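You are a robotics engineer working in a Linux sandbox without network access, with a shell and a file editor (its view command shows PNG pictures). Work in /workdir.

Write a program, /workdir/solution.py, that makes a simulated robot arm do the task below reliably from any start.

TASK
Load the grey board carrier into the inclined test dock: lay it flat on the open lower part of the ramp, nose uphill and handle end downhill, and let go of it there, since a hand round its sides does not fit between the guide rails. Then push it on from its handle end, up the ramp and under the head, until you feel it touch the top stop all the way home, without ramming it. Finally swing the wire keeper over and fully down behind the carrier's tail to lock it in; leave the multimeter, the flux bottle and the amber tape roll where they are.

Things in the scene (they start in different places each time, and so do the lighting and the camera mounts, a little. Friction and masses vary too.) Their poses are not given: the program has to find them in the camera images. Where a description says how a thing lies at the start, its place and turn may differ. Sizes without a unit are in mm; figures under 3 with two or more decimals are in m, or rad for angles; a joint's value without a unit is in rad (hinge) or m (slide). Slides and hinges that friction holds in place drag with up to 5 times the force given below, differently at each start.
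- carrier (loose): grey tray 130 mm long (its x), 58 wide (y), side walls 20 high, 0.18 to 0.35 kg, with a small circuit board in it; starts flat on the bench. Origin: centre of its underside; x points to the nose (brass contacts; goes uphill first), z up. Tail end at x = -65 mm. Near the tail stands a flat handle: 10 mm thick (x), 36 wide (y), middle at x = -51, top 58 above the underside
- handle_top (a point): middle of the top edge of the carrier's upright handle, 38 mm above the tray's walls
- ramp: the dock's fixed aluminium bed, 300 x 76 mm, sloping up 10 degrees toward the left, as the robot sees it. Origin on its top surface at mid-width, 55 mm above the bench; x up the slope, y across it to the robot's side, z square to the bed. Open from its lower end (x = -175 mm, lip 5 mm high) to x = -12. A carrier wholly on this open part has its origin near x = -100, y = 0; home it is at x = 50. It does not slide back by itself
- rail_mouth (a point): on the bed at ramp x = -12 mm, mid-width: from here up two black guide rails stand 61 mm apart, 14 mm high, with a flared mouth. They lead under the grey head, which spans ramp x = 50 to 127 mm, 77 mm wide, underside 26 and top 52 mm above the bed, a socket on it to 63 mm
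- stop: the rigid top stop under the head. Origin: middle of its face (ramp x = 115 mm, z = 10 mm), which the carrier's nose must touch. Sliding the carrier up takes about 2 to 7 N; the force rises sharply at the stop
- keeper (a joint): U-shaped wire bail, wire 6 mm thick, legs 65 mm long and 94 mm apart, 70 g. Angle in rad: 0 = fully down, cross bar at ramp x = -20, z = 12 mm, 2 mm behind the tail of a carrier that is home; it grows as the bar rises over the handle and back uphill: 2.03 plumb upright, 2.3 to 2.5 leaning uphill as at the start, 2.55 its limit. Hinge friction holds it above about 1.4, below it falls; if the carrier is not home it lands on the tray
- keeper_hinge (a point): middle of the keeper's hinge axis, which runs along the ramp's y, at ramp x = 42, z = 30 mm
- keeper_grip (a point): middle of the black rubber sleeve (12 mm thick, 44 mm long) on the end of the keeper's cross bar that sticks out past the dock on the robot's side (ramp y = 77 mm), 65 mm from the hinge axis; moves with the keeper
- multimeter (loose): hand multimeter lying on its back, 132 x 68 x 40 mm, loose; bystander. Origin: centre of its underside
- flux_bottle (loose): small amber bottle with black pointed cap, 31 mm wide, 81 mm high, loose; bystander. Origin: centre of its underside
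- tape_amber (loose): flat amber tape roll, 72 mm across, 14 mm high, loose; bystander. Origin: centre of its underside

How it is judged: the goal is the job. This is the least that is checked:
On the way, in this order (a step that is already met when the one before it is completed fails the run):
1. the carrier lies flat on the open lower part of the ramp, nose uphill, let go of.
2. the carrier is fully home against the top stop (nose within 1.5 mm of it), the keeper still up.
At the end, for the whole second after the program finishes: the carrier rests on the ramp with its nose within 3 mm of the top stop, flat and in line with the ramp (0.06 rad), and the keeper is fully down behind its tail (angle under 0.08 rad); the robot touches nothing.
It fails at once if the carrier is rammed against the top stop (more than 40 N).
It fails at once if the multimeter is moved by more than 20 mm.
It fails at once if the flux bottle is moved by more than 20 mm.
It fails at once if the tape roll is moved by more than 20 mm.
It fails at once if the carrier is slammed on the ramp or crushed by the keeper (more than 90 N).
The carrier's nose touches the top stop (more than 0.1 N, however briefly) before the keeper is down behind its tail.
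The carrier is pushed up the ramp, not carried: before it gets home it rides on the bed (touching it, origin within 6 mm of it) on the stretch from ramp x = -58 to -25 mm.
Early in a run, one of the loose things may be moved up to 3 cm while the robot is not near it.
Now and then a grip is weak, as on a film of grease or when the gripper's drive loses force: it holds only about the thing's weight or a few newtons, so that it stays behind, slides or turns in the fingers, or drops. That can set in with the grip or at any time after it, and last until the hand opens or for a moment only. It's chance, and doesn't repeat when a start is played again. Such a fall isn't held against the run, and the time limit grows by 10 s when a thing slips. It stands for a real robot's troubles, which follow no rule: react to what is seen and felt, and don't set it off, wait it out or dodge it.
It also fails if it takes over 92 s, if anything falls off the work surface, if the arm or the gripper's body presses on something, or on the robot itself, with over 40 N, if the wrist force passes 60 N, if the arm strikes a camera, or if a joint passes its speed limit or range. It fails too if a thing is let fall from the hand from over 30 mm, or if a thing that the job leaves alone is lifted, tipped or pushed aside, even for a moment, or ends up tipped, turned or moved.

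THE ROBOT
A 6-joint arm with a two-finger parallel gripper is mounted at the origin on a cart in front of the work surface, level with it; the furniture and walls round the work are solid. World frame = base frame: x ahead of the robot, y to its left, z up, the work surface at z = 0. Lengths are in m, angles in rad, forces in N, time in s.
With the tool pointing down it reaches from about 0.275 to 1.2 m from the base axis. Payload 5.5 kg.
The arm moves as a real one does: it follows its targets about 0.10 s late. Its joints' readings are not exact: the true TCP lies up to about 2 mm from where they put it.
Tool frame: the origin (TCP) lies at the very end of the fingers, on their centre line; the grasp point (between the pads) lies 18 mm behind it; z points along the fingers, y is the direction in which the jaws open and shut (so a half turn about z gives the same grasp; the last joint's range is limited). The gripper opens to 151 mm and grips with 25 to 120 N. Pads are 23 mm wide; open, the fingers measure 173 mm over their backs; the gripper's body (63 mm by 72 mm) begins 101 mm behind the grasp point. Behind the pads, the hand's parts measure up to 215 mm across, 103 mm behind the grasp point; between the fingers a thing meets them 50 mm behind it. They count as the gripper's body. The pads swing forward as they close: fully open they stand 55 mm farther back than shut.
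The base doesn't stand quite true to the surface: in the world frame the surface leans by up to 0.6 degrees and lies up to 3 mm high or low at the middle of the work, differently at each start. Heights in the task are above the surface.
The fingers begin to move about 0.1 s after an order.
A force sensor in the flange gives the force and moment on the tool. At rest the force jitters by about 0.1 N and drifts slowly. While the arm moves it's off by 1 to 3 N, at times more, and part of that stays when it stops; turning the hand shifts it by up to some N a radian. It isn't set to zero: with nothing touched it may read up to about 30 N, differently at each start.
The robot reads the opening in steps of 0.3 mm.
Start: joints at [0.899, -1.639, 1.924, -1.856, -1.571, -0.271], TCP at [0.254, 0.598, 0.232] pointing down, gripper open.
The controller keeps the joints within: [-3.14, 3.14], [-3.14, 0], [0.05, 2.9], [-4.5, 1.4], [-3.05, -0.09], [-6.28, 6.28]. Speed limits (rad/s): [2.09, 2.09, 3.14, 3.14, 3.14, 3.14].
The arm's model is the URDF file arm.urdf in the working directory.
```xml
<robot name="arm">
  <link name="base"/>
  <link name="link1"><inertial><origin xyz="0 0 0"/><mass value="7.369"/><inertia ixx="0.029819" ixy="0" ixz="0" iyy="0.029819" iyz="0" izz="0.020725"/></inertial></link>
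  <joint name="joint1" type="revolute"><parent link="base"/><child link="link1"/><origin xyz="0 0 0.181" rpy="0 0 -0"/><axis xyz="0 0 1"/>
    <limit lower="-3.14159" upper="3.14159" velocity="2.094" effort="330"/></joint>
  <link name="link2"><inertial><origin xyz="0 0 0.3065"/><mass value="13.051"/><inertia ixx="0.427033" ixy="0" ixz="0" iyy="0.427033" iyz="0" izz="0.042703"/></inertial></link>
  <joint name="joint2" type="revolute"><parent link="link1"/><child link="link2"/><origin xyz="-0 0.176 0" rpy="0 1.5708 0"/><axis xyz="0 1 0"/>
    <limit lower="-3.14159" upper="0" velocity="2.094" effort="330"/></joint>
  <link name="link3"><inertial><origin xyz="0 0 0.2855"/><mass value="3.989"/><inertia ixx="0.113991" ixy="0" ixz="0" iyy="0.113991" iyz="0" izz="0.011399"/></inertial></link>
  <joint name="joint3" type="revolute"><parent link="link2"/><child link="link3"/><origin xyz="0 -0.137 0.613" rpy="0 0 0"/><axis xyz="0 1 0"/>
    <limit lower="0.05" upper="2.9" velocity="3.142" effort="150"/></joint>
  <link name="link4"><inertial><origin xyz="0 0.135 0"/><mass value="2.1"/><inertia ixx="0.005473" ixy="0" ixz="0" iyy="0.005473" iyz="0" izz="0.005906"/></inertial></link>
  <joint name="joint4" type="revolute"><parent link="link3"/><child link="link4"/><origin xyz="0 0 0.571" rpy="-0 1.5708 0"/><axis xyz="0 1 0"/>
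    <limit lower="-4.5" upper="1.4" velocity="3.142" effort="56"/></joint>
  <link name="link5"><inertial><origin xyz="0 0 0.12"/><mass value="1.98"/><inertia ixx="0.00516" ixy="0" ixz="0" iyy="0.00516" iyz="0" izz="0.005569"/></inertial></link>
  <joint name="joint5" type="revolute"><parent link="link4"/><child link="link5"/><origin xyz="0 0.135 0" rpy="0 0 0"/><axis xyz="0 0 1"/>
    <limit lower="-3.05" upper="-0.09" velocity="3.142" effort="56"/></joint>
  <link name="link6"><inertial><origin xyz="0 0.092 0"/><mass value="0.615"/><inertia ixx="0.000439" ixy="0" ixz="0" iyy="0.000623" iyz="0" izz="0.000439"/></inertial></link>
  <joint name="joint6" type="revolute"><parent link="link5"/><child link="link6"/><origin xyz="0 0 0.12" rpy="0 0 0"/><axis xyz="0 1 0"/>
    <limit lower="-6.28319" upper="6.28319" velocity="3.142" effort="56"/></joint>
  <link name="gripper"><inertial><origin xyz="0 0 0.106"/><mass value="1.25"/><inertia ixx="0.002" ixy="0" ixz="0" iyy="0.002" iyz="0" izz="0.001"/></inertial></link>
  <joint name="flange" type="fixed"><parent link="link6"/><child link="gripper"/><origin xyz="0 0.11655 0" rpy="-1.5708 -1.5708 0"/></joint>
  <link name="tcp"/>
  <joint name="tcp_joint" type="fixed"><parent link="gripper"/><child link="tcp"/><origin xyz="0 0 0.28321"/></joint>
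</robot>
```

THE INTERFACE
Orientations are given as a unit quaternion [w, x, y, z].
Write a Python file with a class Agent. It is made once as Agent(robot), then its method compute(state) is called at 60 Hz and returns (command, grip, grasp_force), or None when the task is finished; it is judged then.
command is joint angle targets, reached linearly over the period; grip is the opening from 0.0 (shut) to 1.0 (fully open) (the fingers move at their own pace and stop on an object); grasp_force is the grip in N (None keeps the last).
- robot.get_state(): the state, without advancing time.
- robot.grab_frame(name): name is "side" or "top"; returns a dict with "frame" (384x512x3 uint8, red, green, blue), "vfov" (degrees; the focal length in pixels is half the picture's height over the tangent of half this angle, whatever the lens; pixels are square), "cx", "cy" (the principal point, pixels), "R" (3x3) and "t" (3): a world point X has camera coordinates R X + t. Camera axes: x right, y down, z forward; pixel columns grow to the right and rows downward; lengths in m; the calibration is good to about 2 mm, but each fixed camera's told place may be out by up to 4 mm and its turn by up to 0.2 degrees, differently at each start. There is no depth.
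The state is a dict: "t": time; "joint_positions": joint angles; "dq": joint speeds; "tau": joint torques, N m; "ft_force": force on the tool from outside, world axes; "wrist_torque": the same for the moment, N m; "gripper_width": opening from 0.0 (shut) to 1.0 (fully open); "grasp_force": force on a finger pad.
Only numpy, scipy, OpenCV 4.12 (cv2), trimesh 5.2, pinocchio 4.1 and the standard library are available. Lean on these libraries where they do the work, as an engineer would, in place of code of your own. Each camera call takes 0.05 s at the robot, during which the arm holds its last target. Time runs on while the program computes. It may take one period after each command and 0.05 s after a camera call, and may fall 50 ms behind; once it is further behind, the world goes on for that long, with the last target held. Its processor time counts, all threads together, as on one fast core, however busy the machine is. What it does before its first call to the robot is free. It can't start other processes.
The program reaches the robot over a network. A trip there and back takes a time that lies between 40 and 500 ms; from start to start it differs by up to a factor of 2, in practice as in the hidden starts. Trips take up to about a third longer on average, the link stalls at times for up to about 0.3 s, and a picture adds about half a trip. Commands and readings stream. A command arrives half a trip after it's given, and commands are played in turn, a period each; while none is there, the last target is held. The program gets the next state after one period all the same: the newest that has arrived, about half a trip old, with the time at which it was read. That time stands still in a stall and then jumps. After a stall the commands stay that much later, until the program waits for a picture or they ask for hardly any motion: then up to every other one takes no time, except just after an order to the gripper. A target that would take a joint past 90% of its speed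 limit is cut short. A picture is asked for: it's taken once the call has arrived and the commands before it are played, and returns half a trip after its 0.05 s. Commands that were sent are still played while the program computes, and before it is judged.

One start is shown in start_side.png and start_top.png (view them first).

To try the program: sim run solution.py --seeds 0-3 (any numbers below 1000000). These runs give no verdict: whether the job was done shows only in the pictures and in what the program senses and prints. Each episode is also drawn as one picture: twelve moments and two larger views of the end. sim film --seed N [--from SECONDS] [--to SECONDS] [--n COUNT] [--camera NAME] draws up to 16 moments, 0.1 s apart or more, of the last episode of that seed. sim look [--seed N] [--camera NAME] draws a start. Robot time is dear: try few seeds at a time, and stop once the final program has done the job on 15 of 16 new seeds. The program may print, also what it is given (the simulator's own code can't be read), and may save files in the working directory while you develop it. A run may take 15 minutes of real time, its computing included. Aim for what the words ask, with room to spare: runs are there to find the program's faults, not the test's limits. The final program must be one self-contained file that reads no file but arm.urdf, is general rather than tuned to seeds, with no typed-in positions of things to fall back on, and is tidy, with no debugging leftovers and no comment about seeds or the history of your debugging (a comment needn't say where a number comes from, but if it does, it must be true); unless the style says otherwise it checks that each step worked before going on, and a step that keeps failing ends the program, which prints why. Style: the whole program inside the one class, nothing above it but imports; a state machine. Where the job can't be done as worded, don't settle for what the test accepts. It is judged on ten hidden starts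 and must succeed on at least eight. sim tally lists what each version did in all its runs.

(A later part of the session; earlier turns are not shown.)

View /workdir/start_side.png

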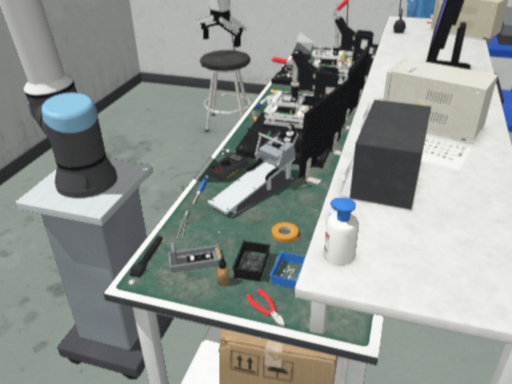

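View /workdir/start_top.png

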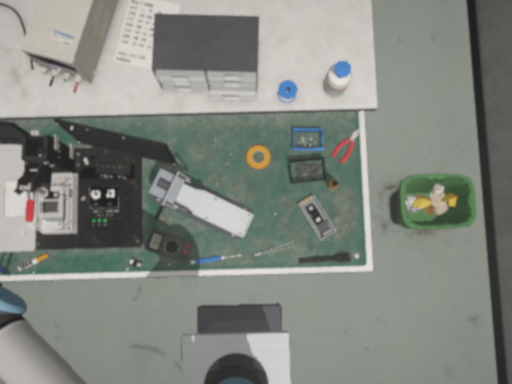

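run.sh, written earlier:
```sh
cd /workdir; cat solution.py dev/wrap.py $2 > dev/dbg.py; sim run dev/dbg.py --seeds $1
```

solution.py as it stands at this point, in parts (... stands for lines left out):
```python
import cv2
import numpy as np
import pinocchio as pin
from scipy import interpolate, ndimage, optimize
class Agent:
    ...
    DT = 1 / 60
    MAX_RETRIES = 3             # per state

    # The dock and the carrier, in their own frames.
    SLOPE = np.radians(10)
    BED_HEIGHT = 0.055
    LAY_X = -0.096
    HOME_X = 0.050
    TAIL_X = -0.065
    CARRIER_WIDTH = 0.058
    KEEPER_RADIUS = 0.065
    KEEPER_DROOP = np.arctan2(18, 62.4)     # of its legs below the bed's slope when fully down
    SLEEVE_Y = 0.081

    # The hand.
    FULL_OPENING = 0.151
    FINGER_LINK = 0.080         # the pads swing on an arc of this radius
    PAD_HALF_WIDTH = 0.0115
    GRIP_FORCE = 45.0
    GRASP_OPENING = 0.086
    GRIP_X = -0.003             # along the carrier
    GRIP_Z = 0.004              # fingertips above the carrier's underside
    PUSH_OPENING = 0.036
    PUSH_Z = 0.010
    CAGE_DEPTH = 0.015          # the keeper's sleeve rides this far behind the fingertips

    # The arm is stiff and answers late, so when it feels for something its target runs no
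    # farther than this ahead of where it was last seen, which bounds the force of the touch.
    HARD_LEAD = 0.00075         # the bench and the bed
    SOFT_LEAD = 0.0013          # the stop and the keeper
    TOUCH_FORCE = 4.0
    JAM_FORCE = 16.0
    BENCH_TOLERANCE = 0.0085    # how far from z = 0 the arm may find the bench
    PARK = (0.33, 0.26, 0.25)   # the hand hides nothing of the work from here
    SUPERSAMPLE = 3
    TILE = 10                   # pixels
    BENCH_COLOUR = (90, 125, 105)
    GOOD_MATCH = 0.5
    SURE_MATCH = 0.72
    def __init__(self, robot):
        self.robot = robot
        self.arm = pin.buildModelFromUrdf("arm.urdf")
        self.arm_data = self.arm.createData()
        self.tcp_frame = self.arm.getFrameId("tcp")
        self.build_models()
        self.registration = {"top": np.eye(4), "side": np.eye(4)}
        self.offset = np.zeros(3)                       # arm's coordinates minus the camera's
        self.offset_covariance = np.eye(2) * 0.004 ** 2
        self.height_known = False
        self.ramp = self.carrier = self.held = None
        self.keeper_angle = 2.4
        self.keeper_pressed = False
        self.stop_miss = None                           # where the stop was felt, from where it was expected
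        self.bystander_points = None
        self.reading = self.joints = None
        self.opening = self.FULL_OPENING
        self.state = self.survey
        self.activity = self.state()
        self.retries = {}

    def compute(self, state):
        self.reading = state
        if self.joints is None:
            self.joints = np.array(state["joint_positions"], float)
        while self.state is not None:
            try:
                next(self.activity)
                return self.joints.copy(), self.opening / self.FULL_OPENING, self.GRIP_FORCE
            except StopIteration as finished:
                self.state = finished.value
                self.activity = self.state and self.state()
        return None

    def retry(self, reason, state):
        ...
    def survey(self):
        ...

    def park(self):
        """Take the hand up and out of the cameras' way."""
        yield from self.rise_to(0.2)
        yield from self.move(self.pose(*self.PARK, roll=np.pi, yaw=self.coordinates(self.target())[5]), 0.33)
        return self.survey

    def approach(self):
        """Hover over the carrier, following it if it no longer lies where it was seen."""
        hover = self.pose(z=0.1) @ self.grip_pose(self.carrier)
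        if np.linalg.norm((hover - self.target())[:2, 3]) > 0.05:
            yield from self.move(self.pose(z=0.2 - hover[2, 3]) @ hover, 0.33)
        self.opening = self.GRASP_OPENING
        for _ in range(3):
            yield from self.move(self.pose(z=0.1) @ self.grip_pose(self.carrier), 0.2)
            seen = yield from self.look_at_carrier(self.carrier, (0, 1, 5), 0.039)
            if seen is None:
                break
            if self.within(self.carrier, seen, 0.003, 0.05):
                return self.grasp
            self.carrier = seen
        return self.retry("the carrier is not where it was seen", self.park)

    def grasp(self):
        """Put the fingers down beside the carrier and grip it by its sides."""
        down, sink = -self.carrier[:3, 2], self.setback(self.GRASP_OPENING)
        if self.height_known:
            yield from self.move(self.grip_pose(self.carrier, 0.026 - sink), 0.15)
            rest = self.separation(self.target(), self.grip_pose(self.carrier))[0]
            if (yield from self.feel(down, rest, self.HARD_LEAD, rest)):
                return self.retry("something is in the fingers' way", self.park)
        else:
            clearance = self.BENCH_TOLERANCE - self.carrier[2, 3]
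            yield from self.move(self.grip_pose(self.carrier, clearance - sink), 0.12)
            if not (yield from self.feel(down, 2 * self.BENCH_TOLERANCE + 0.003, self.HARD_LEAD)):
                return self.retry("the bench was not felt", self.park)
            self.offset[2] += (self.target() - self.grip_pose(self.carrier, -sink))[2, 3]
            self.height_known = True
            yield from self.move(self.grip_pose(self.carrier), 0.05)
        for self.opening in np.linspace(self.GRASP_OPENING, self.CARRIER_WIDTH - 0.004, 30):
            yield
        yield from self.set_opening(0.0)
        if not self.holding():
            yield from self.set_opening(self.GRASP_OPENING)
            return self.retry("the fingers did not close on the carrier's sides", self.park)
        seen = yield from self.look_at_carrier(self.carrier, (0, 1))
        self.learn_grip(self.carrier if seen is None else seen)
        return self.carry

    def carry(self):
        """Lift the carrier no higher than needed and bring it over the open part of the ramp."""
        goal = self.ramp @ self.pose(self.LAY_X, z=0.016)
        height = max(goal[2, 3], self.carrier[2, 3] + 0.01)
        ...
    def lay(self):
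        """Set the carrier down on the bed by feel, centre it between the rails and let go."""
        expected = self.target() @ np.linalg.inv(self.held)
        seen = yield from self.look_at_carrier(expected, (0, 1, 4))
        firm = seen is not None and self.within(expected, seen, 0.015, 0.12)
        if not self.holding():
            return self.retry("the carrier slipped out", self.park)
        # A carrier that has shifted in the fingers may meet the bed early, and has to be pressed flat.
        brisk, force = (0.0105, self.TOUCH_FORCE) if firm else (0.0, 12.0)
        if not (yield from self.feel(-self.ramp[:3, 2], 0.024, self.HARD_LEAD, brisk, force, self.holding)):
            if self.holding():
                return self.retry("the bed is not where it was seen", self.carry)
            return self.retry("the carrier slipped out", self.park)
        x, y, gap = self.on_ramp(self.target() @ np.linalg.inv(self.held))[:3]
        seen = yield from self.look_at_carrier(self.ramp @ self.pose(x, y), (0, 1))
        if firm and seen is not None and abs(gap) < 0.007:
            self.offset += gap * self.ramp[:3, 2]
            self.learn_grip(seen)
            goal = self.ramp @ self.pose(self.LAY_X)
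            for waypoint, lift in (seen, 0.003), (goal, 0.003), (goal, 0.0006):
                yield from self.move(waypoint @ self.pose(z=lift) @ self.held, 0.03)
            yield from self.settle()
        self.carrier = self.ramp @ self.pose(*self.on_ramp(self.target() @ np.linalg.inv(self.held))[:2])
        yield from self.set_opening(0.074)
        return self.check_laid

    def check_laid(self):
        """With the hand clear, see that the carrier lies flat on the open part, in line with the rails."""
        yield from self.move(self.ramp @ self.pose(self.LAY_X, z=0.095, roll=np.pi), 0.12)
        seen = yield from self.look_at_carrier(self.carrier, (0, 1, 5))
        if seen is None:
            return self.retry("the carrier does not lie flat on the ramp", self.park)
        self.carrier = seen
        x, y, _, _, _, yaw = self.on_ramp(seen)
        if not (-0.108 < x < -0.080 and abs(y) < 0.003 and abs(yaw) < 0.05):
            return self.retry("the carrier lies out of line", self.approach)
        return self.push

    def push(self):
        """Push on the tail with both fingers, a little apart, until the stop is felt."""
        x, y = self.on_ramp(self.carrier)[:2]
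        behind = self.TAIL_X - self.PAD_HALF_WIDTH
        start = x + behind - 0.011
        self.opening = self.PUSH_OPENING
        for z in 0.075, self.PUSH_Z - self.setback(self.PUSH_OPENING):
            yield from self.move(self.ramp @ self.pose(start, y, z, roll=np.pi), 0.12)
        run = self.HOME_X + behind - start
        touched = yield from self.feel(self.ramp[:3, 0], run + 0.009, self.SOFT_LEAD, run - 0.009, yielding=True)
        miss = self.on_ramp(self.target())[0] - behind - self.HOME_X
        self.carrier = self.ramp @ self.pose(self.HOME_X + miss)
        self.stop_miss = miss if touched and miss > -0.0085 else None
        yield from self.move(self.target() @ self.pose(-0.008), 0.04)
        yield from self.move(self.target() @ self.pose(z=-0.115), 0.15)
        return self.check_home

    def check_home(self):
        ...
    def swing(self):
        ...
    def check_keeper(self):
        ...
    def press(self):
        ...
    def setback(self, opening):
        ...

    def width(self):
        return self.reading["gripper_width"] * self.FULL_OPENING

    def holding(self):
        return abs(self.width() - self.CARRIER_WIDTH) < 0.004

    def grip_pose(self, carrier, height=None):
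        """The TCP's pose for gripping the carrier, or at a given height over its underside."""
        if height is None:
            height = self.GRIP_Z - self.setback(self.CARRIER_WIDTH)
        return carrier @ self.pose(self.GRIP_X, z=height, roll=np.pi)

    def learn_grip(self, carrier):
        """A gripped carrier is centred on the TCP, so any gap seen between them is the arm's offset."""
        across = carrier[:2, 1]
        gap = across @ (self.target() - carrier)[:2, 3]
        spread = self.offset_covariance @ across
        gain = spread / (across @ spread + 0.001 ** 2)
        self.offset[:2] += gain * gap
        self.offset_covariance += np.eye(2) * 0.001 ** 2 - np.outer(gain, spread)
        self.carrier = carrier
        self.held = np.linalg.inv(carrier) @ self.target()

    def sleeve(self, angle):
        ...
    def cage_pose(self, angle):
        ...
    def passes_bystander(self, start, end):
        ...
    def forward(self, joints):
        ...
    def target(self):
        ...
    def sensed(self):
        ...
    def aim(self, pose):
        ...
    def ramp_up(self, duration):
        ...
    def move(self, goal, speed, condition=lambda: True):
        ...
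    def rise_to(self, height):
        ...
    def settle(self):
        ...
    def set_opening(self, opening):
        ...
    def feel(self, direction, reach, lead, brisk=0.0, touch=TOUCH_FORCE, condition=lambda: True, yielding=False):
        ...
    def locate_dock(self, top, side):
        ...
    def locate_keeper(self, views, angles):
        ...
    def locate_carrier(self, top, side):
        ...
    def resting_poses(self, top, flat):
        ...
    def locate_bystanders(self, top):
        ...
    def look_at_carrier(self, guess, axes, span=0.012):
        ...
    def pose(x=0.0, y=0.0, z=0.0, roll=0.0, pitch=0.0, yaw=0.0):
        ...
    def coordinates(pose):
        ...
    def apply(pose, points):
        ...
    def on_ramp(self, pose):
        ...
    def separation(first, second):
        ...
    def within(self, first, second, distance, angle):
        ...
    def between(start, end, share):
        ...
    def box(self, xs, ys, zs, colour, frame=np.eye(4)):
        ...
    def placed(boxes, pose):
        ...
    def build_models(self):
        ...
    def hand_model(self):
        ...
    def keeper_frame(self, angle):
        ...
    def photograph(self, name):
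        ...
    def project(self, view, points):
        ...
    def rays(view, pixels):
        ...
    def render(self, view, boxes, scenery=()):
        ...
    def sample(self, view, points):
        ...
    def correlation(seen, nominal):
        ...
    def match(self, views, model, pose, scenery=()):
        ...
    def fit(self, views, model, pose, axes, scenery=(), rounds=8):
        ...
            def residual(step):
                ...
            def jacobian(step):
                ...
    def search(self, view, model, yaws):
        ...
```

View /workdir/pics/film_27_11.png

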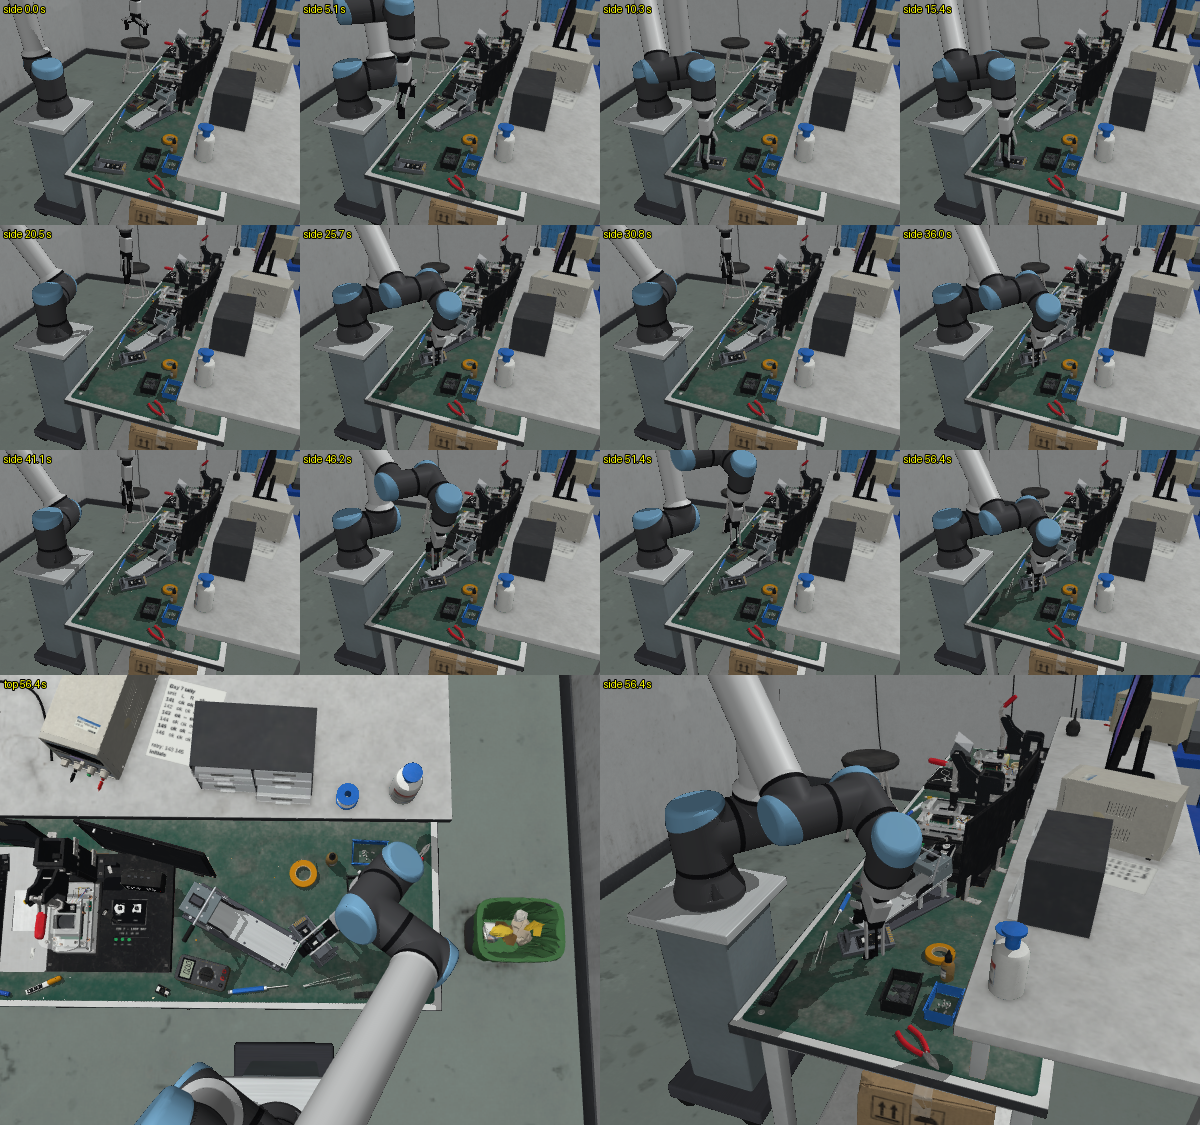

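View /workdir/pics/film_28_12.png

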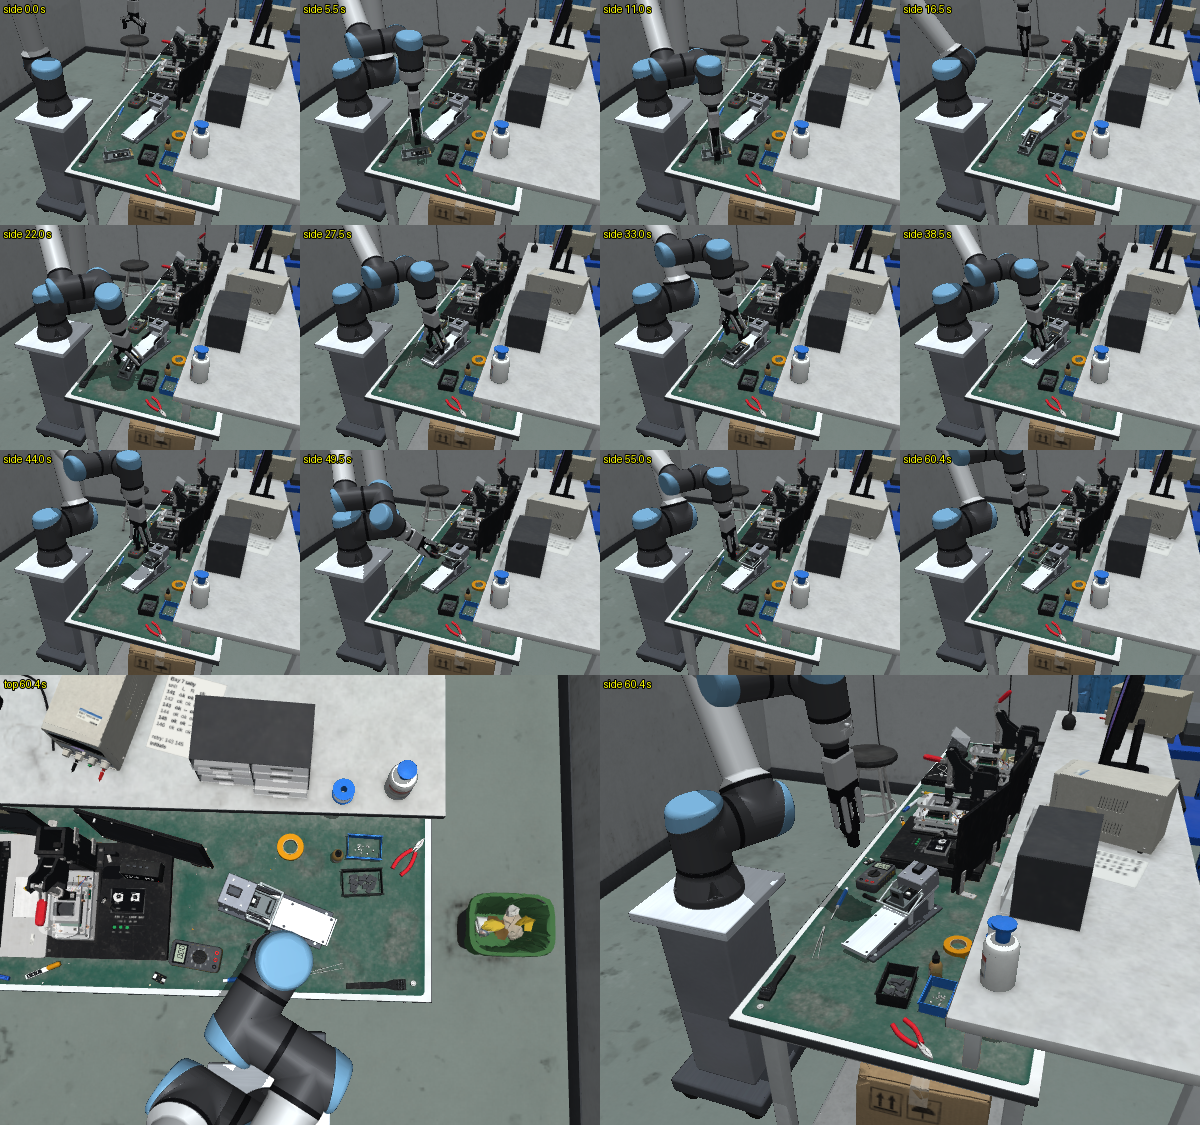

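```bash
cd /workdir; python - <<'E'
s=open('solution.py').read()
def rep(a,b):
    global s
    assert s.count(a)==1,(s.count(a),a); s=s.replace(a,b)
def block(a,b,new):
    global s
    i=s.index(a); j=s.index(b,i); s=s[:i]+new+s[j:]
rep('''    GRIP_X = -0.003             # along the carrier
    GRIP_Z = 0.004              # fingertips above the carrier's underside
''','''    GRIP_PLACES = (-0.003, 0.02, -0.026)    # along the carrier, the best first
    GRIP_HEIGHTS = (0.004, 0.008, 0.012)    # of the fingertips above its underside
''')
rep("        self.height_known = False\n","        self.bench_height = None                        # known once the bench has been touched\n        self.blocked_grips = []\n")
rep("hover = self.pose(z=0.1) @ self.grip_pose(self.carrier)","hover = self.hover_pose()")
rep("self.move(self.pose(z=0.1) @ self.grip_pose(self.carrier), 0.2)","self.move(self.hover_pose(), 0.2)")
block("        down, sink = ","        for self.opening in",'''        down, sink = -self.carrier[:3, 2], self.setback(self.GRASP_OPENING)
        if self.bench_height is None:
            place, height = self.GRIP_PLACES[0], self.GRIP_HEIGHTS[0]
            clearance = self.BENCH_TOLERANCE - self.carrier[2, 3]
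            yield from self.move(self.grip_pose(place, clearance, self.GRASP_OPENING), 0.12)
            if not (yield from self.feel(down, 2 * self.BENCH_TOLERANCE + 0.003, self.HARD_LEAD)):
                return self.retry("the bench was not felt", self.park)
            self.offset[2] += (self.target() - self.grip_pose(place, 0.0, self.GRASP_OPENING))[2, 3]
            self.bench_height = self.carrier[2, 3]
            yield from self.move(self.grip_pose(place, height), 0.05)
        else:
            place, height = self.choose_grip()
            yield from self.move(self.grip_pose(place, 0.028, self.GRASP_OPENING), 0.15)
            rest = self.separation(self.target(), self.grip_pose(place, height))[0]
            if (yield from self.feel(down, rest, self.HARD_LEAD, rest - 0.005)):
                self.blocked_grips.append((place, height))
                return self.retry("something is in the fingers' way", self.approach)
'''.replace("down, sink = -self.carrier[:3, 2], self.setback(self.GRASP_OPENING)","down = -self.carrier[:3, 2]"))
block("    def grip_pose","    def learn_grip",'''    def grip_pose(self, place, height, opening=CARRIER_WIDTH):
        """The TCP's pose that puts the fingertips, at an opening, at a height over the carrier's underside."""
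        return self.carrier @ self.pose(place, z=height - self.setback(opening), roll=np.pi)

    def hover_pose(self):
        return self.grip_pose(self.GRIP_PLACES[0], 0.1)

    def choose_grip(self):
        """The best grip whose fingertips clear the bench and the ramp, however the carrier has come to lie."""
        def clearance(grip):
            tips = self.apply(self.grip_pose(*grip), np.array(
                [(x, side * (opening / 2 + back), -self.setback(opening))
                 for opening in (self.CARRIER_WIDTH, self.GRASP_OPENING) for back in (0.0, 0.012)
                 for side in (-1, 1) for x in (-self.PAD_HALF_WIDTH, self.PAD_HALF_WIDTH)]))
            x, y, z = self.apply(np.linalg.inv(self.ramp), tips).T
            over_bed = (z - 0.005 * (x < -0.17))[(x > -0.183) & (np.abs(y) < 0.042)]
            return min(0.002, *tips[:, 2] - self.bench_height, *over_bed)

        grips = [(place, height) for height in self.GRIP_HEIGHTS for place in self.GRIP_PLACES]
        return max((grip for grip in grips if grip not in self.blocked_grips), key=clearance)

''')
rep("        self.learn_grip(self.carrier if seen is None else seen)\n","        self.learn_grip(self.carrier if seen is None else seen)\n        self.blocked_grips.clear()\n")
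open('solution.py','w').write(s)
E
sh dev/run.sh 11 dev/drop215.py; sed 's/215/235/' dev/drop215.py > dev/drop235.py;  sh dev/run.sh 14 dev/drop235.py
```

```text
seed 11: ran (65.79 s, 4.68 s of it while the program computed)
  peaks (forces smoothed over 0.04 s; joint_speed as a share of its limit): {'wrist_N': 21.41, 'joint_speed': 0.79}
  printed:
    log b4c0
    0.0 survey off [0. 0. 0.] w151.1
         keeper 2.380 m0.75
         carrier True [80.6 66.6] [ 475.9 -322.     0.6    0.    -0.     7.8] [-414.1 -159.1   18.2   -8.1    5.9  -54.1]
    0.0 approach off [0. 0. 0.] w151.1
         look m0.82 d [-3.6 26.9  0.   0.  -0.   0. ] ramp [-394.9 -140.3   14.7   -8.1    5.9  -54.1]
         look m0.82 d [-0.2 -0.2  0.   0.  -0.   0.4] ramp [-395.2 -140.3   14.8   -8.1    6.   -53.7]
    7.2 grasp off [0. 0. 0.] w86.0
         feel True 5.1s [-399.5 -137.9   -0.9]
         look m0.78 d [-0.   0.8  0.   0.  -0.   0. ] ramp [-394.3 -139.9   14.6   -8.1    5.9  -54.1]
    14.7 carry off [ 0.1 -0.7 -3.7] w56.5
    FORCED DROP [-212.3  -54.1   34.8  177.5    3.2  -21.1]
    17.7 s, 'carry': the carrier slipped out; going to 'park'.
    17.7 park off [ 0.1 -0.7 -3.7] w64.1
    19.2 survey off [ 0.1 -0.7 -3.7] w-0.0
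         carrier True [77.6 69.1 67.8 64.  71.8 62.6 66.3 61.2] [485.1 -84.6  14.8  30.1   0.8  38.7] [-202.   -53.8   -5.    26.1   10.   -23.1]
    19.7 approach off [ 0.1 -0.7 -3.7] w0.0
         look m0.87 d [ 0.5 -0.5  0.  -0.   0.   0.3] ramp [-201.8  -54.4   -5.3   26.2    9.9  -22.8]
    24.2 grasp off [ 0.1 -0.7 -3.7] w86.0
         feel False 3.1s [-204.9  -55.7    1.3]
         look m0.73 d [-0.7  1.4  0.  -0.  -0.   0. ] ramp [-202.   -52.4   -4.3   26.1   10.   -23.1]
    29.2 carry off [ 5.7 -1.  -3.7] w56.0
    30.7 lay off [ 5.7 -1.  -3.7] w56.0
         look m0.78 d [ 0.2  1.4  0.   0.  -1.8  0. ] ramp [-95.8   1.4  16.    0.   -1.8  -0. ]
         feel True 2.6s [-102.5    1.7    7.5]
         look m0.80 d [0.5 3.  0.  0.  0.  0. ] ramp [-95.5   3.    0.    0.    0.    0. ]
    35.0 check_laid off [ 6.6 -1.3 -0.9] w74.0
         look m0.77 d [ 0.1 -1.2  0.   0.   0.  -1.1] ramp [-95.9  -1.2   0.    0.    0.   -1.1]
    36.2 push off [ 6.6 -1.3 -0.9] w74.0
         feel True 8.6s [-25.   -1.2   7.9]
    47.4 check_home off [ 6.6 -1.3 -0.9] w36.1
         look m0.82 d [1.7 0.2 0.  0.  0.  0. ] ramp [51.7  0.2 -0.   0.   0.   0. ]
    47.7 swing off [ 7.3 -0.  -0.6] w36.1
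    55.8 check_keeper off [ 7.3 -0.  -0.6] w46.0
         keeper 0.566 m0.83
    57.1 press off [ 7.3 -0.  -0.6] w46.0
         feel True 4.1s [-22.4  81.   14.1]
    62.9 check_keeper off [ 7.3 -0.  -0.6] w-0.0
         keeper 0.000 m0.85
    Done at 64.1 s: the carrier is home and the keeper is down.
    64.1 end off [ 7.3 -0.  -0.6] w-0.0
seed 11 drawn, picture: /workdir/pics/film_30_11.png
1 run
seed 14: stopped at 29.46 s: the force at the wrist passed 60 N (29.46 s, 5.41 s of it while the program computed)
  peaks (forces smoothed over 0.04 s; joint_speed as a share of its limit): {'wrist_N': 61.47, 'joint_speed': 0.66}
  printed:
    log 04d6
    0.0 survey off [0. 0. 0.] w151.1
         keeper 2.377 m0.84
         carrier True [86.  56.9] [ 489.3 -324.9    2.9    0.     0.   -13.9] [-309.1  -76.4    0.5   -9.4    2.8  -73.5]
    0.0 approach off [0. 0. 0.] w151.1
         look m0.77 d [22.3  1.   0.   0.  -0.   0.9] ramp [-301.7  -97.5   -0.7   -9.4    3.   -72.5]
         look m0.79 d [-0.1 -0.4  0.   0.   0.  -1.1] ramp [-302.1  -97.5   -0.7   -9.4    2.8  -73.7]
    8.2 grasp off [0. 0. 0.] w86.0
         feel True 4.4s [-305.3  -94.6  -16. ]
         look m0.65 d [ 1.4  3.9  0.   0.  -0.   0. ] ramp [-297.7  -97.6   -1.4   -9.4    3.   -72.5]
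    15.2 carry off [-0.8 -3.5 -3.1] w56.5
    FORCED DROP [-233.5  -65.5   38.1  173.8    3.4  -50.7]
    17.6 s, 'carry': the carrier slipped out; going to 'park'.
    17.6 park off [-0.8 -3.5 -3.1] w59.0
    19.6 survey off [-0.8 -3.5 -3.1] w-0.0
         carrier True [80.5  5.6  3.2 35.4 52.2  1.2  8.3 15.2] [ 522.5 -228.5    2.4    0.    -0.     8.8] [-210.8  -55.8  -17.    -7.6    6.2  -51. ]
    20.1 approach off [-0.8 -3.5 -3.1] w-0.0
         look m0.66 d [ 0.8  0.   0.   0.   0.  -0.2] ramp [-210.3  -56.4  -17.1   -7.6    6.2  -51.2]
    25.1 grasp off [-0.8 -3.5 -3.1] w86.0
         feel True 0.7s [-224.4  -35.7    1.1]
    26.8 s, 'grasp': something is in the fingers' way; going to 'approach'.
    26.8 approach off [-0.8 -3.5 -3.1] w86.0
         look m0.65 d [ 0.8  0.   0.   0.   0.  -0. ] ramp [-210.3  -56.4  -17.1   -7.6    6.2  -51. ]
    27.6 grasp off [-0.8 -3.5 -3.1] w86.0
         feel True 0.7s [-224.4  -35.7    1. ]
    29.3 s, 'grasp': something is in the fingers' way; going to 'approach'.
    29.3 approach off [-0.8 -3.5 -3.1] w86.0
seed 14 drawn, picture: /workdir/pics/film_31_14.png
1 run
```

View /workdir/pics/film_31_14.png

```bash
cd /workdir; python dev/logs.py 04d6 24.5 30 /tmp/b.png
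```

View /tmp/b.png

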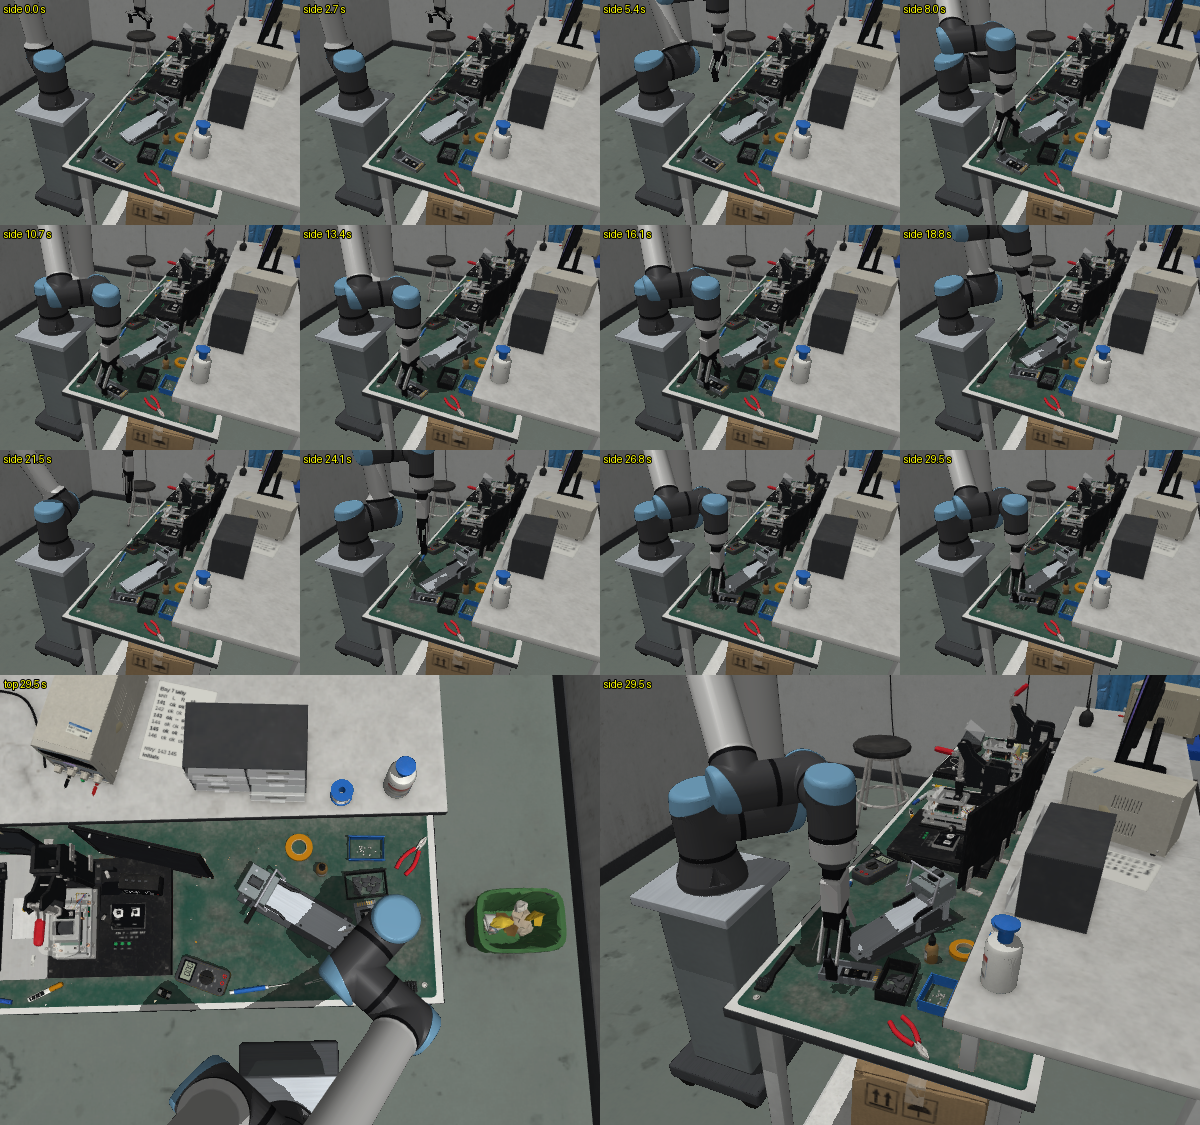

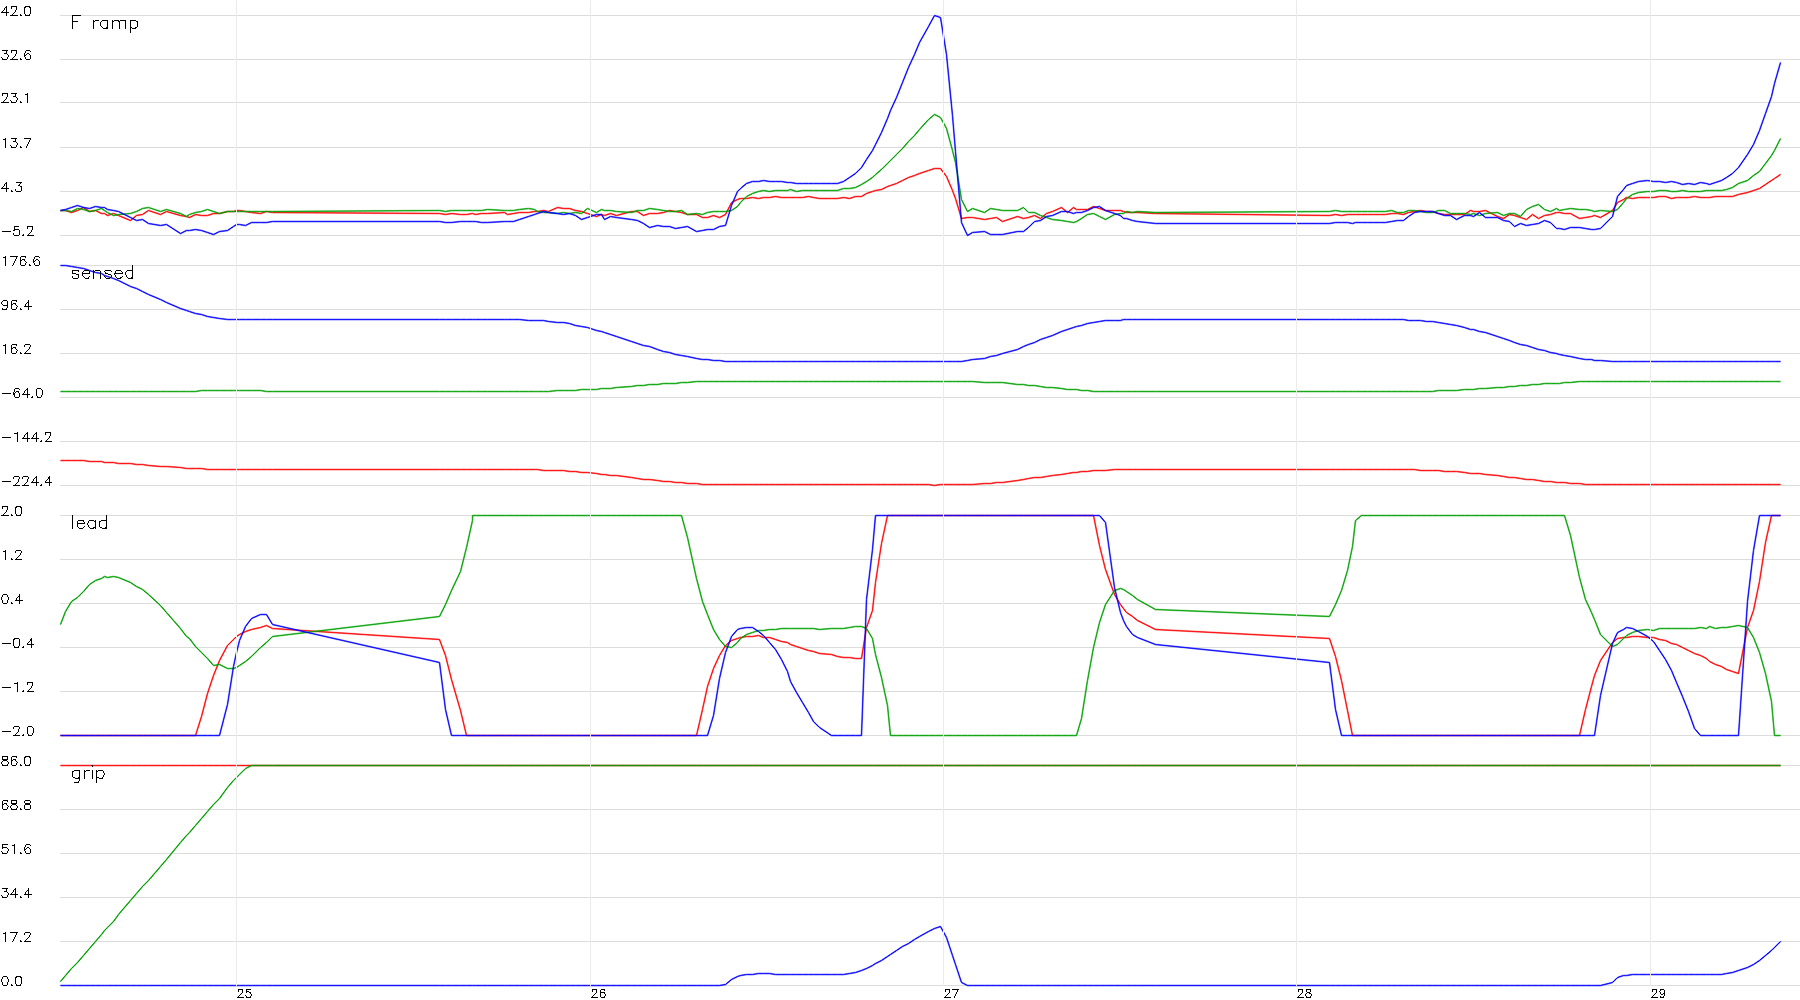

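```bash
cd /workdir; python - <<'E'
s=open('solution.py').read()
def rep(a,b):
    global s
    assert s.count(a)==1,(s.count(a),a); s=s.replace(a,b)
def block(a,b,new):
    global s
    i=s.index(a); j=s.index(b,i); s=s[:i]+new+s[j:]
rep("    CARRIER_WIDTH = 0.058\n","")
block("    GRIP_FORCE = ","    PUSH_OPENING",'''    # Grips: where along the carrier, the fingertips' height over its underside, the width
    # gripped, the opening to come in with, and the force.
    SIDE_GRIP = {"x": -0.003, "z": 0.004, "width": 0.058, "opening": 0.086, "force": 45.0}
    HANDLE_GRIP = {"x": -0.051, "z": 0.033, "width": 0.036, "opening": 0.058, "force": 80.0}
''')
rep("        self.bench_height = None                        # known once the bench has been touched\n        self.blocked_grips = []\n","        self.height_known = False\n        self.grip = self.SIDE_GRIP\n")
rep("self.GRIP_FORCE",'self.grip["force"]')
block("    def approach","    def carry",'''    def approach(self):
        """Hover over the carrier, following it if it no longer lies where it was seen.

        It is first taken by its sides. Once it has slipped it may lie tilted or close beside
        the ramp, where only its handle is sure to stand clear.
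        """
        self.grip = self.HANDLE_GRIP if self.height_known else self.SIDE_GRIP
        hover = self.grip_pose(0.105)
        if np.linalg.norm((hover - self.target())[:2, 3]) > 0.1:
            yield from self.move(self.pose(z=0.2 - hover[2, 3]) @ hover, 0.33)
        self.opening = self.grip["opening"]
        for _ in range(3):
            yield from self.move(self.grip_pose(0.105), 0.2)
            seen = yield from self.look_at_carrier(self.carrier, (0, 1, 5), 0.039)
            if seen is None:
                break
            if self.within(self.carrier, seen, 0.003, 0.05):
                return self.grasp
            self.carrier = seen
        return self.retry("the carrier is not where it was seen", self.park)

    def grasp(self):
        """Come down on the carrier, the first time as far as the bench to learn its height, and grip."""
        if not self.height_known:
            yield from self.move(self.grip_pose(self.BENCH_TOLERANCE - self.carrier[2, 3], self.opening), 0.12)
            if not (yield from self.feel(-self.carrier[:3, 2], 2 * self.BENCH_TOLERANCE + 0.003, self.HARD_LEAD)):
                return self.retry("the bench was not felt", self.park)
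            self.offset[2] += (self.target() - self.grip_pose(0.0, self.opening))[2, 3]
            self.height_known = True
        yield from self.move(self.grip_pose(self.grip["z"]), 0.08)
        for self.opening in np.linspace(self.grip["opening"], self.grip["width"] - 0.004, 30):
            yield
        yield from self.set_opening(0.0)
        if not self.holding():
            yield from self.set_opening(self.grip["opening"])
            return self.retry("the fingers did not close on the carrier", self.park)
        seen = yield from self.look_at_carrier(self.carrier, (0, 1))
        self.learn_grip(self.carrier if seen is None else seen)
        return self.carry

''')
rep("self.width() - self.CARRIER_WIDTH",'self.width() - self.grip["width"]')
block("    def grip_pose","    def learn_grip",'''    def grip_pose(self, height, opening=None):
        """The TCP's pose that has the fingertips at a height over the carrier's underside.

        That holds at the given opening, or else once they have closed on it.
        """
        sink = self.setback(opening or self.grip["width"])
        return self.carrier @ self.pose(self.grip["x"], z=height - sink, roll=np.pi)

''')
rep("        across = carrier[:2, 1]\n        gap = across @ (self.target() - carrier)[:2, 3]\n","        across = carrier[:2, 1]\n        gap = carrier[:3, 1] @ (self.target() - carrier)[:3, 3]\n")
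rep("self.set_opening(0.074)",'self.set_opening(self.grip["width"] + 0.016)')
rep("yield from self.move(self.ramp @ self.pose(self.LAY_X, z=0.095, roll=np.pi), 0.12)","for x in self.on_ramp(self.target())[0], self.LAY_X:\n            yield from self.move(self.ramp @ self.pose(x, z=0.095, roll=np.pi), 0.15)")
open('solution.py','w').write(s)
E
sh dev/run.sh 14 dev/drop235.py; sh dev/run.sh 11 dev/drop215.py; sh dev/run.sh 15 dev/drop180.py
```

```text
seed 14: ran (64.7 s, 5.54 s of it while the program computed)
  peaks (forces smoothed over 0.04 s; joint_speed as a share of its limit): {'wrist_N': 19.96, 'joint_speed': 0.71}
  printed:
    log 7498
    0.0 survey off [0. 0. 0.] w151.1
         keeper 2.377 m0.85
         carrier True [86.1 57.2] [ 489.3 -324.8    2.8    0.     0.   -13.9] [-309.   -76.4    0.4   -9.4    2.8  -73.4]
    0.0 approach off [0. 0. 0.] w151.1
         look m0.79 d [22.2  1.   0.   0.  -0.   0.9] ramp [-301.8  -97.3   -0.9   -9.3    3.   -72.6]
         look m0.79 d [-0.  -0.3  0.   0.   0.  -1. ] ramp [-302.1  -97.4   -0.8   -9.4    2.8  -73.6]
    7.6 grasp off [0. 0. 0.] w86.0
         feel True 4.4s [-305.4  -94.5  -16.1]
         look m0.67 d [1.2 4.2 0.  0.  0.  0. ] ramp [-297.5  -97.2   -1.6   -9.3    3.   -72.6]
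    14.6 carry off [-0.9 -3.9 -3. ] w56.5
    FORCED DROP [-233.2  -65.3   38.   173.8    3.4  -50.7]
    17.1 s, 'carry': the carrier slipped out; going to 'park'.
    17.1 park off [-0.9 -3.9 -3. ] w59.0
    19.0 survey off [-0.9 -3.9 -3. ] w-0.0
         carrier True [80.2  4.   2.1 32.  52.   0.7  7.7 15.2] [ 522.5 -228.4    2.3    0.    -0.     8.8] [-210.7  -55.8  -17.1   -7.6    6.2  -51. ]
    19.6 approach off [-0.9 -3.9 -3. ] w-0.0
         look m0.65 d [ 1.1  0.   0.   0.  -0.   0.5] ramp [-210.   -56.6  -17.2   -7.5    6.3  -50.5]
    24.4 grasp off [-0.9 -3.9 -3. ] w58.0
         look m0.57 d [ 1.5  1.2  0.   0.  -0.   0. ] ramp [-208.8  -56.2  -17.4   -7.6    6.2  -51. ]
    28.5 carry off [ 0.5 -4.6 -3. ] w32.8
    30.3 lay off [ 0.5 -4.6 -3. ] w32.6
         look m0.74 d [-3.9 -1.9 -0.   0.   1.6  0. ] ramp [-99.9  -1.9  16.    0.    1.6   0. ]
         feel True 3.1s [-149.7   -0.2   33.4]
         look m0.76 d [ 0.1 -0.2 -0.   0.   0.   0. ] ramp [-95.9  -0.2  -0.    0.    0.    0. ]
    34.9 check_laid off [ 0.3 -5.  -0.6] w50.6
         look m0.68 d [-0.9  0.9  0.   0.   0.  -0.3] ramp [-96.9   0.9   0.    0.    0.   -0.3]
    36.1 push off [ 0.3 -5.  -0.6] w51.9
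         feel True 8.9s [-25.4   0.9   7.9]
    47.6 check_home off [ 0.3 -5.  -0.6] w36.1
         look m0.78 d [ 2.7  1.7 -0.   0.   0.   0. ] ramp [52.7  1.7 -0.   0.   0.   0. ]
    48.0 swing off [ 0.8 -4.1 -0.4] w36.1
    56.0 check_keeper off [ 0.8 -4.1 -0.4] w46.0
         keeper 0.019 m0.89
    57.3 press off [ 0.8 -4.1 -0.4] w46.0
         feel True 2.2s [-22.4  81.   17.1]
    61.6 check_keeper off [ 0.8 -4.1 -0.4] w-0.0
         keeper 0.030 m0.87
    Done at 62.8 s: the carrier is home and the keeper is down.
    62.8 end off [ 0.8 -4.1 -0.4] w-0.0
seed 14 drawn, picture: /workdir/pics/film_32_14.png
1 run
seed 11: ran (63.23 s, 5.04 s of it while the program computed)
  peaks (forces smoothed over 0.04 s; joint_speed as a share of its limit): {'wrist_N': 21.19, 'joint_speed': 0.8}
  printed:
    log 91fa
    0.0 survey off [0. 0. 0.] w151.1
         keeper 2.379 m0.75
         carrier True [80.6 66.7] [ 476.1 -321.9    0.7    0.    -0.     7.7] [-414.  -159.2   18.2   -8.1    5.9  -54.2]
    0.0 approach off [0. 0. 0.] w151.1
         look m0.81 d [-3.8 26.8  0.   0.  -0.   0.1] ramp [-394.9 -140.3   14.8   -8.1    5.9  -54.1]
         look m0.81 d [-0.1 -0.2  0.   0.  -0.   0.4] ramp [-395.1 -140.4   14.9   -8.1    6.   -53.7]
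    7.3 grasp off [0. 0. 0.] w86.0
         feel True 4.9s [-399.5 -137.9   -1. ]
         look m0.77 d [ 0.   0.7  0.   0.  -0.   0. ] ramp [-394.3 -139.9   14.7   -8.1    5.9  -54.1]
    14.6 carry off [ 0.1 -0.7 -3.8] w56.5
    FORCED DROP [-212.4  -54.1   34.8  177.5    3.2  -21.1]
    17.6 s, 'carry': the carrier slipped out; going to 'park'.
    17.6 park off [ 0.1 -0.7 -3.8] w54.9
    19.1 survey off [ 0.1 -0.7 -3.8] w-0.0
         carrier True [77.2 70.1 68.1 63.6 71.2 63.1 68.  61.9] [485.1 -84.7  15.   30.2   0.9  38.8] [-202.1  -53.8   -4.8   26.3   10.1  -23. ]
    19.6 approach off [ 0.1 -0.7 -3.8] w0.0
         look m0.85 d [-0.1  0.2  0.   0.  -0.   0.3] ramp [-202.   -53.6   -4.7   26.3   10.   -22.8]
    24.1 grasp off [ 0.1 -0.7 -3.8] w58.0
         look m0.85 d [ 1.2 -1.6  0.   0.   0.   0. ] ramp [-201.6  -55.6   -5.8   26.3   10.1  -23. ]
    26.4 carry off [-2.2 -0.5 -3.8] w32.6
    28.0 lay off [-2.2 -0.5 -3.8] w32.6
         look m0.64 d [2.1 6.4 0.  0.  0.7 0. ] ramp [-93.9   6.4  16.    0.    0.7   0. ]
         feel True 3.1s [-146.5    0.3   33.1]
         look m0.69 d [ 2.6  6.8 -0.  -0.   0.   0. ] ramp [-93.4   6.8  -0.   -0.    0.    0. ]
    32.9 check_laid off [ 4.1  0.3 -2.5] w50.6
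         look m0.76 d [-3.3 -1.4 -0.   0.   0.  -1.6] ramp [-99.3  -1.4   0.    0.    0.   -1.6]
    34.0 push off [ 4.1  0.3 -2.5] w51.9
         feel True 8.7s [-24.9  -1.4   7.9]
    45.3 check_home off [ 4.1  0.3 -2.5] w36.1
         look m0.81 d [ 1.7 -0.4  0.  -0.   0.   0. ] ramp [51.7 -0.4  0.  -0.   0.   0. ]
    45.7 swing off [ 4.9  1.6 -2.2] w36.1
    53.5 check_keeper off [ 4.9  1.6 -2.2] w46.0
         keeper 0.575 m0.85
    54.8 press off [ 4.9  1.6 -2.2] w46.0
         feel True 3.8s [-22.4  81.   15.7]
    60.4 check_keeper off [ 4.9  1.6 -2.2] w-0.0
         keeper 0.001 m0.85
    Done at 61.4 s: the carrier is home and the keeper is down.
    61.4 end off [ 4.9  1.6 -2.2] w-0.0
seed 11 drawn, picture: /workdir/pics/film_33_11.png
1 run
seed 15: ran (63.18 s, 4.97 s of it while the program computed)
  peaks (forces smoothed over 0.04 s; joint_speed as a share of its limit): {'wrist_N': 21.06, 'joint_speed': 0.75}
  printed:
    log 9912
    0.0 survey off [0. 0. 0.] w151.1
         keeper 2.300 m0.78
         carrier True [87.8 67.9] [ 470.4 -257.1   -1.2    0.    -0.     1.7] [-362.1  -94.7    6.6   -8.9    4.5  -63.5]
    0.0 approach off [0. 0. 0.] w151.1
         look m0.90 d [ 0.7  0.2  0.   0.  -0.   0.5] ramp [-361.7  -95.3    6.5   -8.9    4.6  -63.1]
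    6.1 grasp off [0. 0. 0.] w86.0
         feel True 5.9s [-366.2  -92.1   -8.7]
         look m0.92 d [ 0.2  4.5  0.   0.  -0.   0. ] ramp [-358.1  -92.9    5.9   -8.9    4.5  -63.5]
    14.4 carry off [ 0.1 -4.2 -3.2] w56.5
    FORCED DROP [-178.3  -28.6   28.6  177.8    2.5  -19.9]
    17.2 s, 'carry': the carrier slipped out; going to 'park'.
    17.2 park off [ 0.1 -4.2 -3.2] w62.6
    18.7 survey off [ 0.1 -4.2 -3.2] w-0.0
         carrier True [87.5  3.9 25.1 13.6 49.3 10.7 15.3 34.9] [550.1 -76.8  -0.4   0.   -0.   54. ] [-167.9  -90.2  -26.7   -1.9    9.8  -11. ]
    19.1 approach off [ 0.1 -4.2 -3.2] w-0.0
         look m0.82 d [-0.  -0.3  0.   0.   0.  -0.1] ramp [-168.   -90.5  -26.7   -1.9    9.8  -11.1]
    23.5 grasp off [ 0.1 -4.2 -3.2] w58.0
         look m0.80 d [ 1.1  0.   0.   0.  -0.   0. ] ramp [-166.8  -90.4  -26.9   -1.9    9.8  -11. ]
    27.3 carry off [ 0.1 -4.2 -3.2] w32.6
    28.9 lay off [ 0.1 -4.2 -3.2] w32.6
         look m0.80 d [-3.2 -0.2 -0.   0.   2.1  0. ] ramp [-99.2  -0.2  16.   -0.    2.1  -0. ]
         feel True 3.3s [-148.1   -0.    31.9]
         look m0.82 d [-1.2  0.3 -0.   0.   0.   0. ] ramp [-97.2   0.3  -0.    0.    0.    0. ]
    33.7 check_laid off [ 0.3 -4.4 -2.2] w50.6
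         look m0.84 d [-0.7  0.6  0.   0.   0.  -0.8] ramp [-96.7   0.6   0.    0.    0.   -0.8]
    35.0 push off [ 0.3 -4.4 -2.2] w51.9
         feel True 8.6s [-24.1   0.6   7.9]
    46.1 check_home off [ 0.3 -4.4 -2.2] w36.1
         look m0.83 d [ 2.   0.8 -0.   0.   0.   0. ] ramp [52.   0.8 -0.   0.   0.   0. ]
    46.5 swing off [ 1.3 -2.2 -1.8] w36.1
    54.2 check_keeper off [ 1.3 -2.2 -1.8] w46.0
         keeper 0.529 m0.95
    55.3 press off [ 1.3 -2.2 -1.8] w46.0
         feel True 3.2s [-22.4  81.   17.9]
    60.4 check_keeper off [ 1.3 -2.2 -1.8] w0.0
         keeper -0.036 m0.91
    Done at 61.4 s: the carrier is home and the keeper is down.
    61.4 end off [ 1.3 -2.2 -1.8] w0.0
seed 15 drawn, picture: /workdir/pics/film_34_15.png
1 run
```

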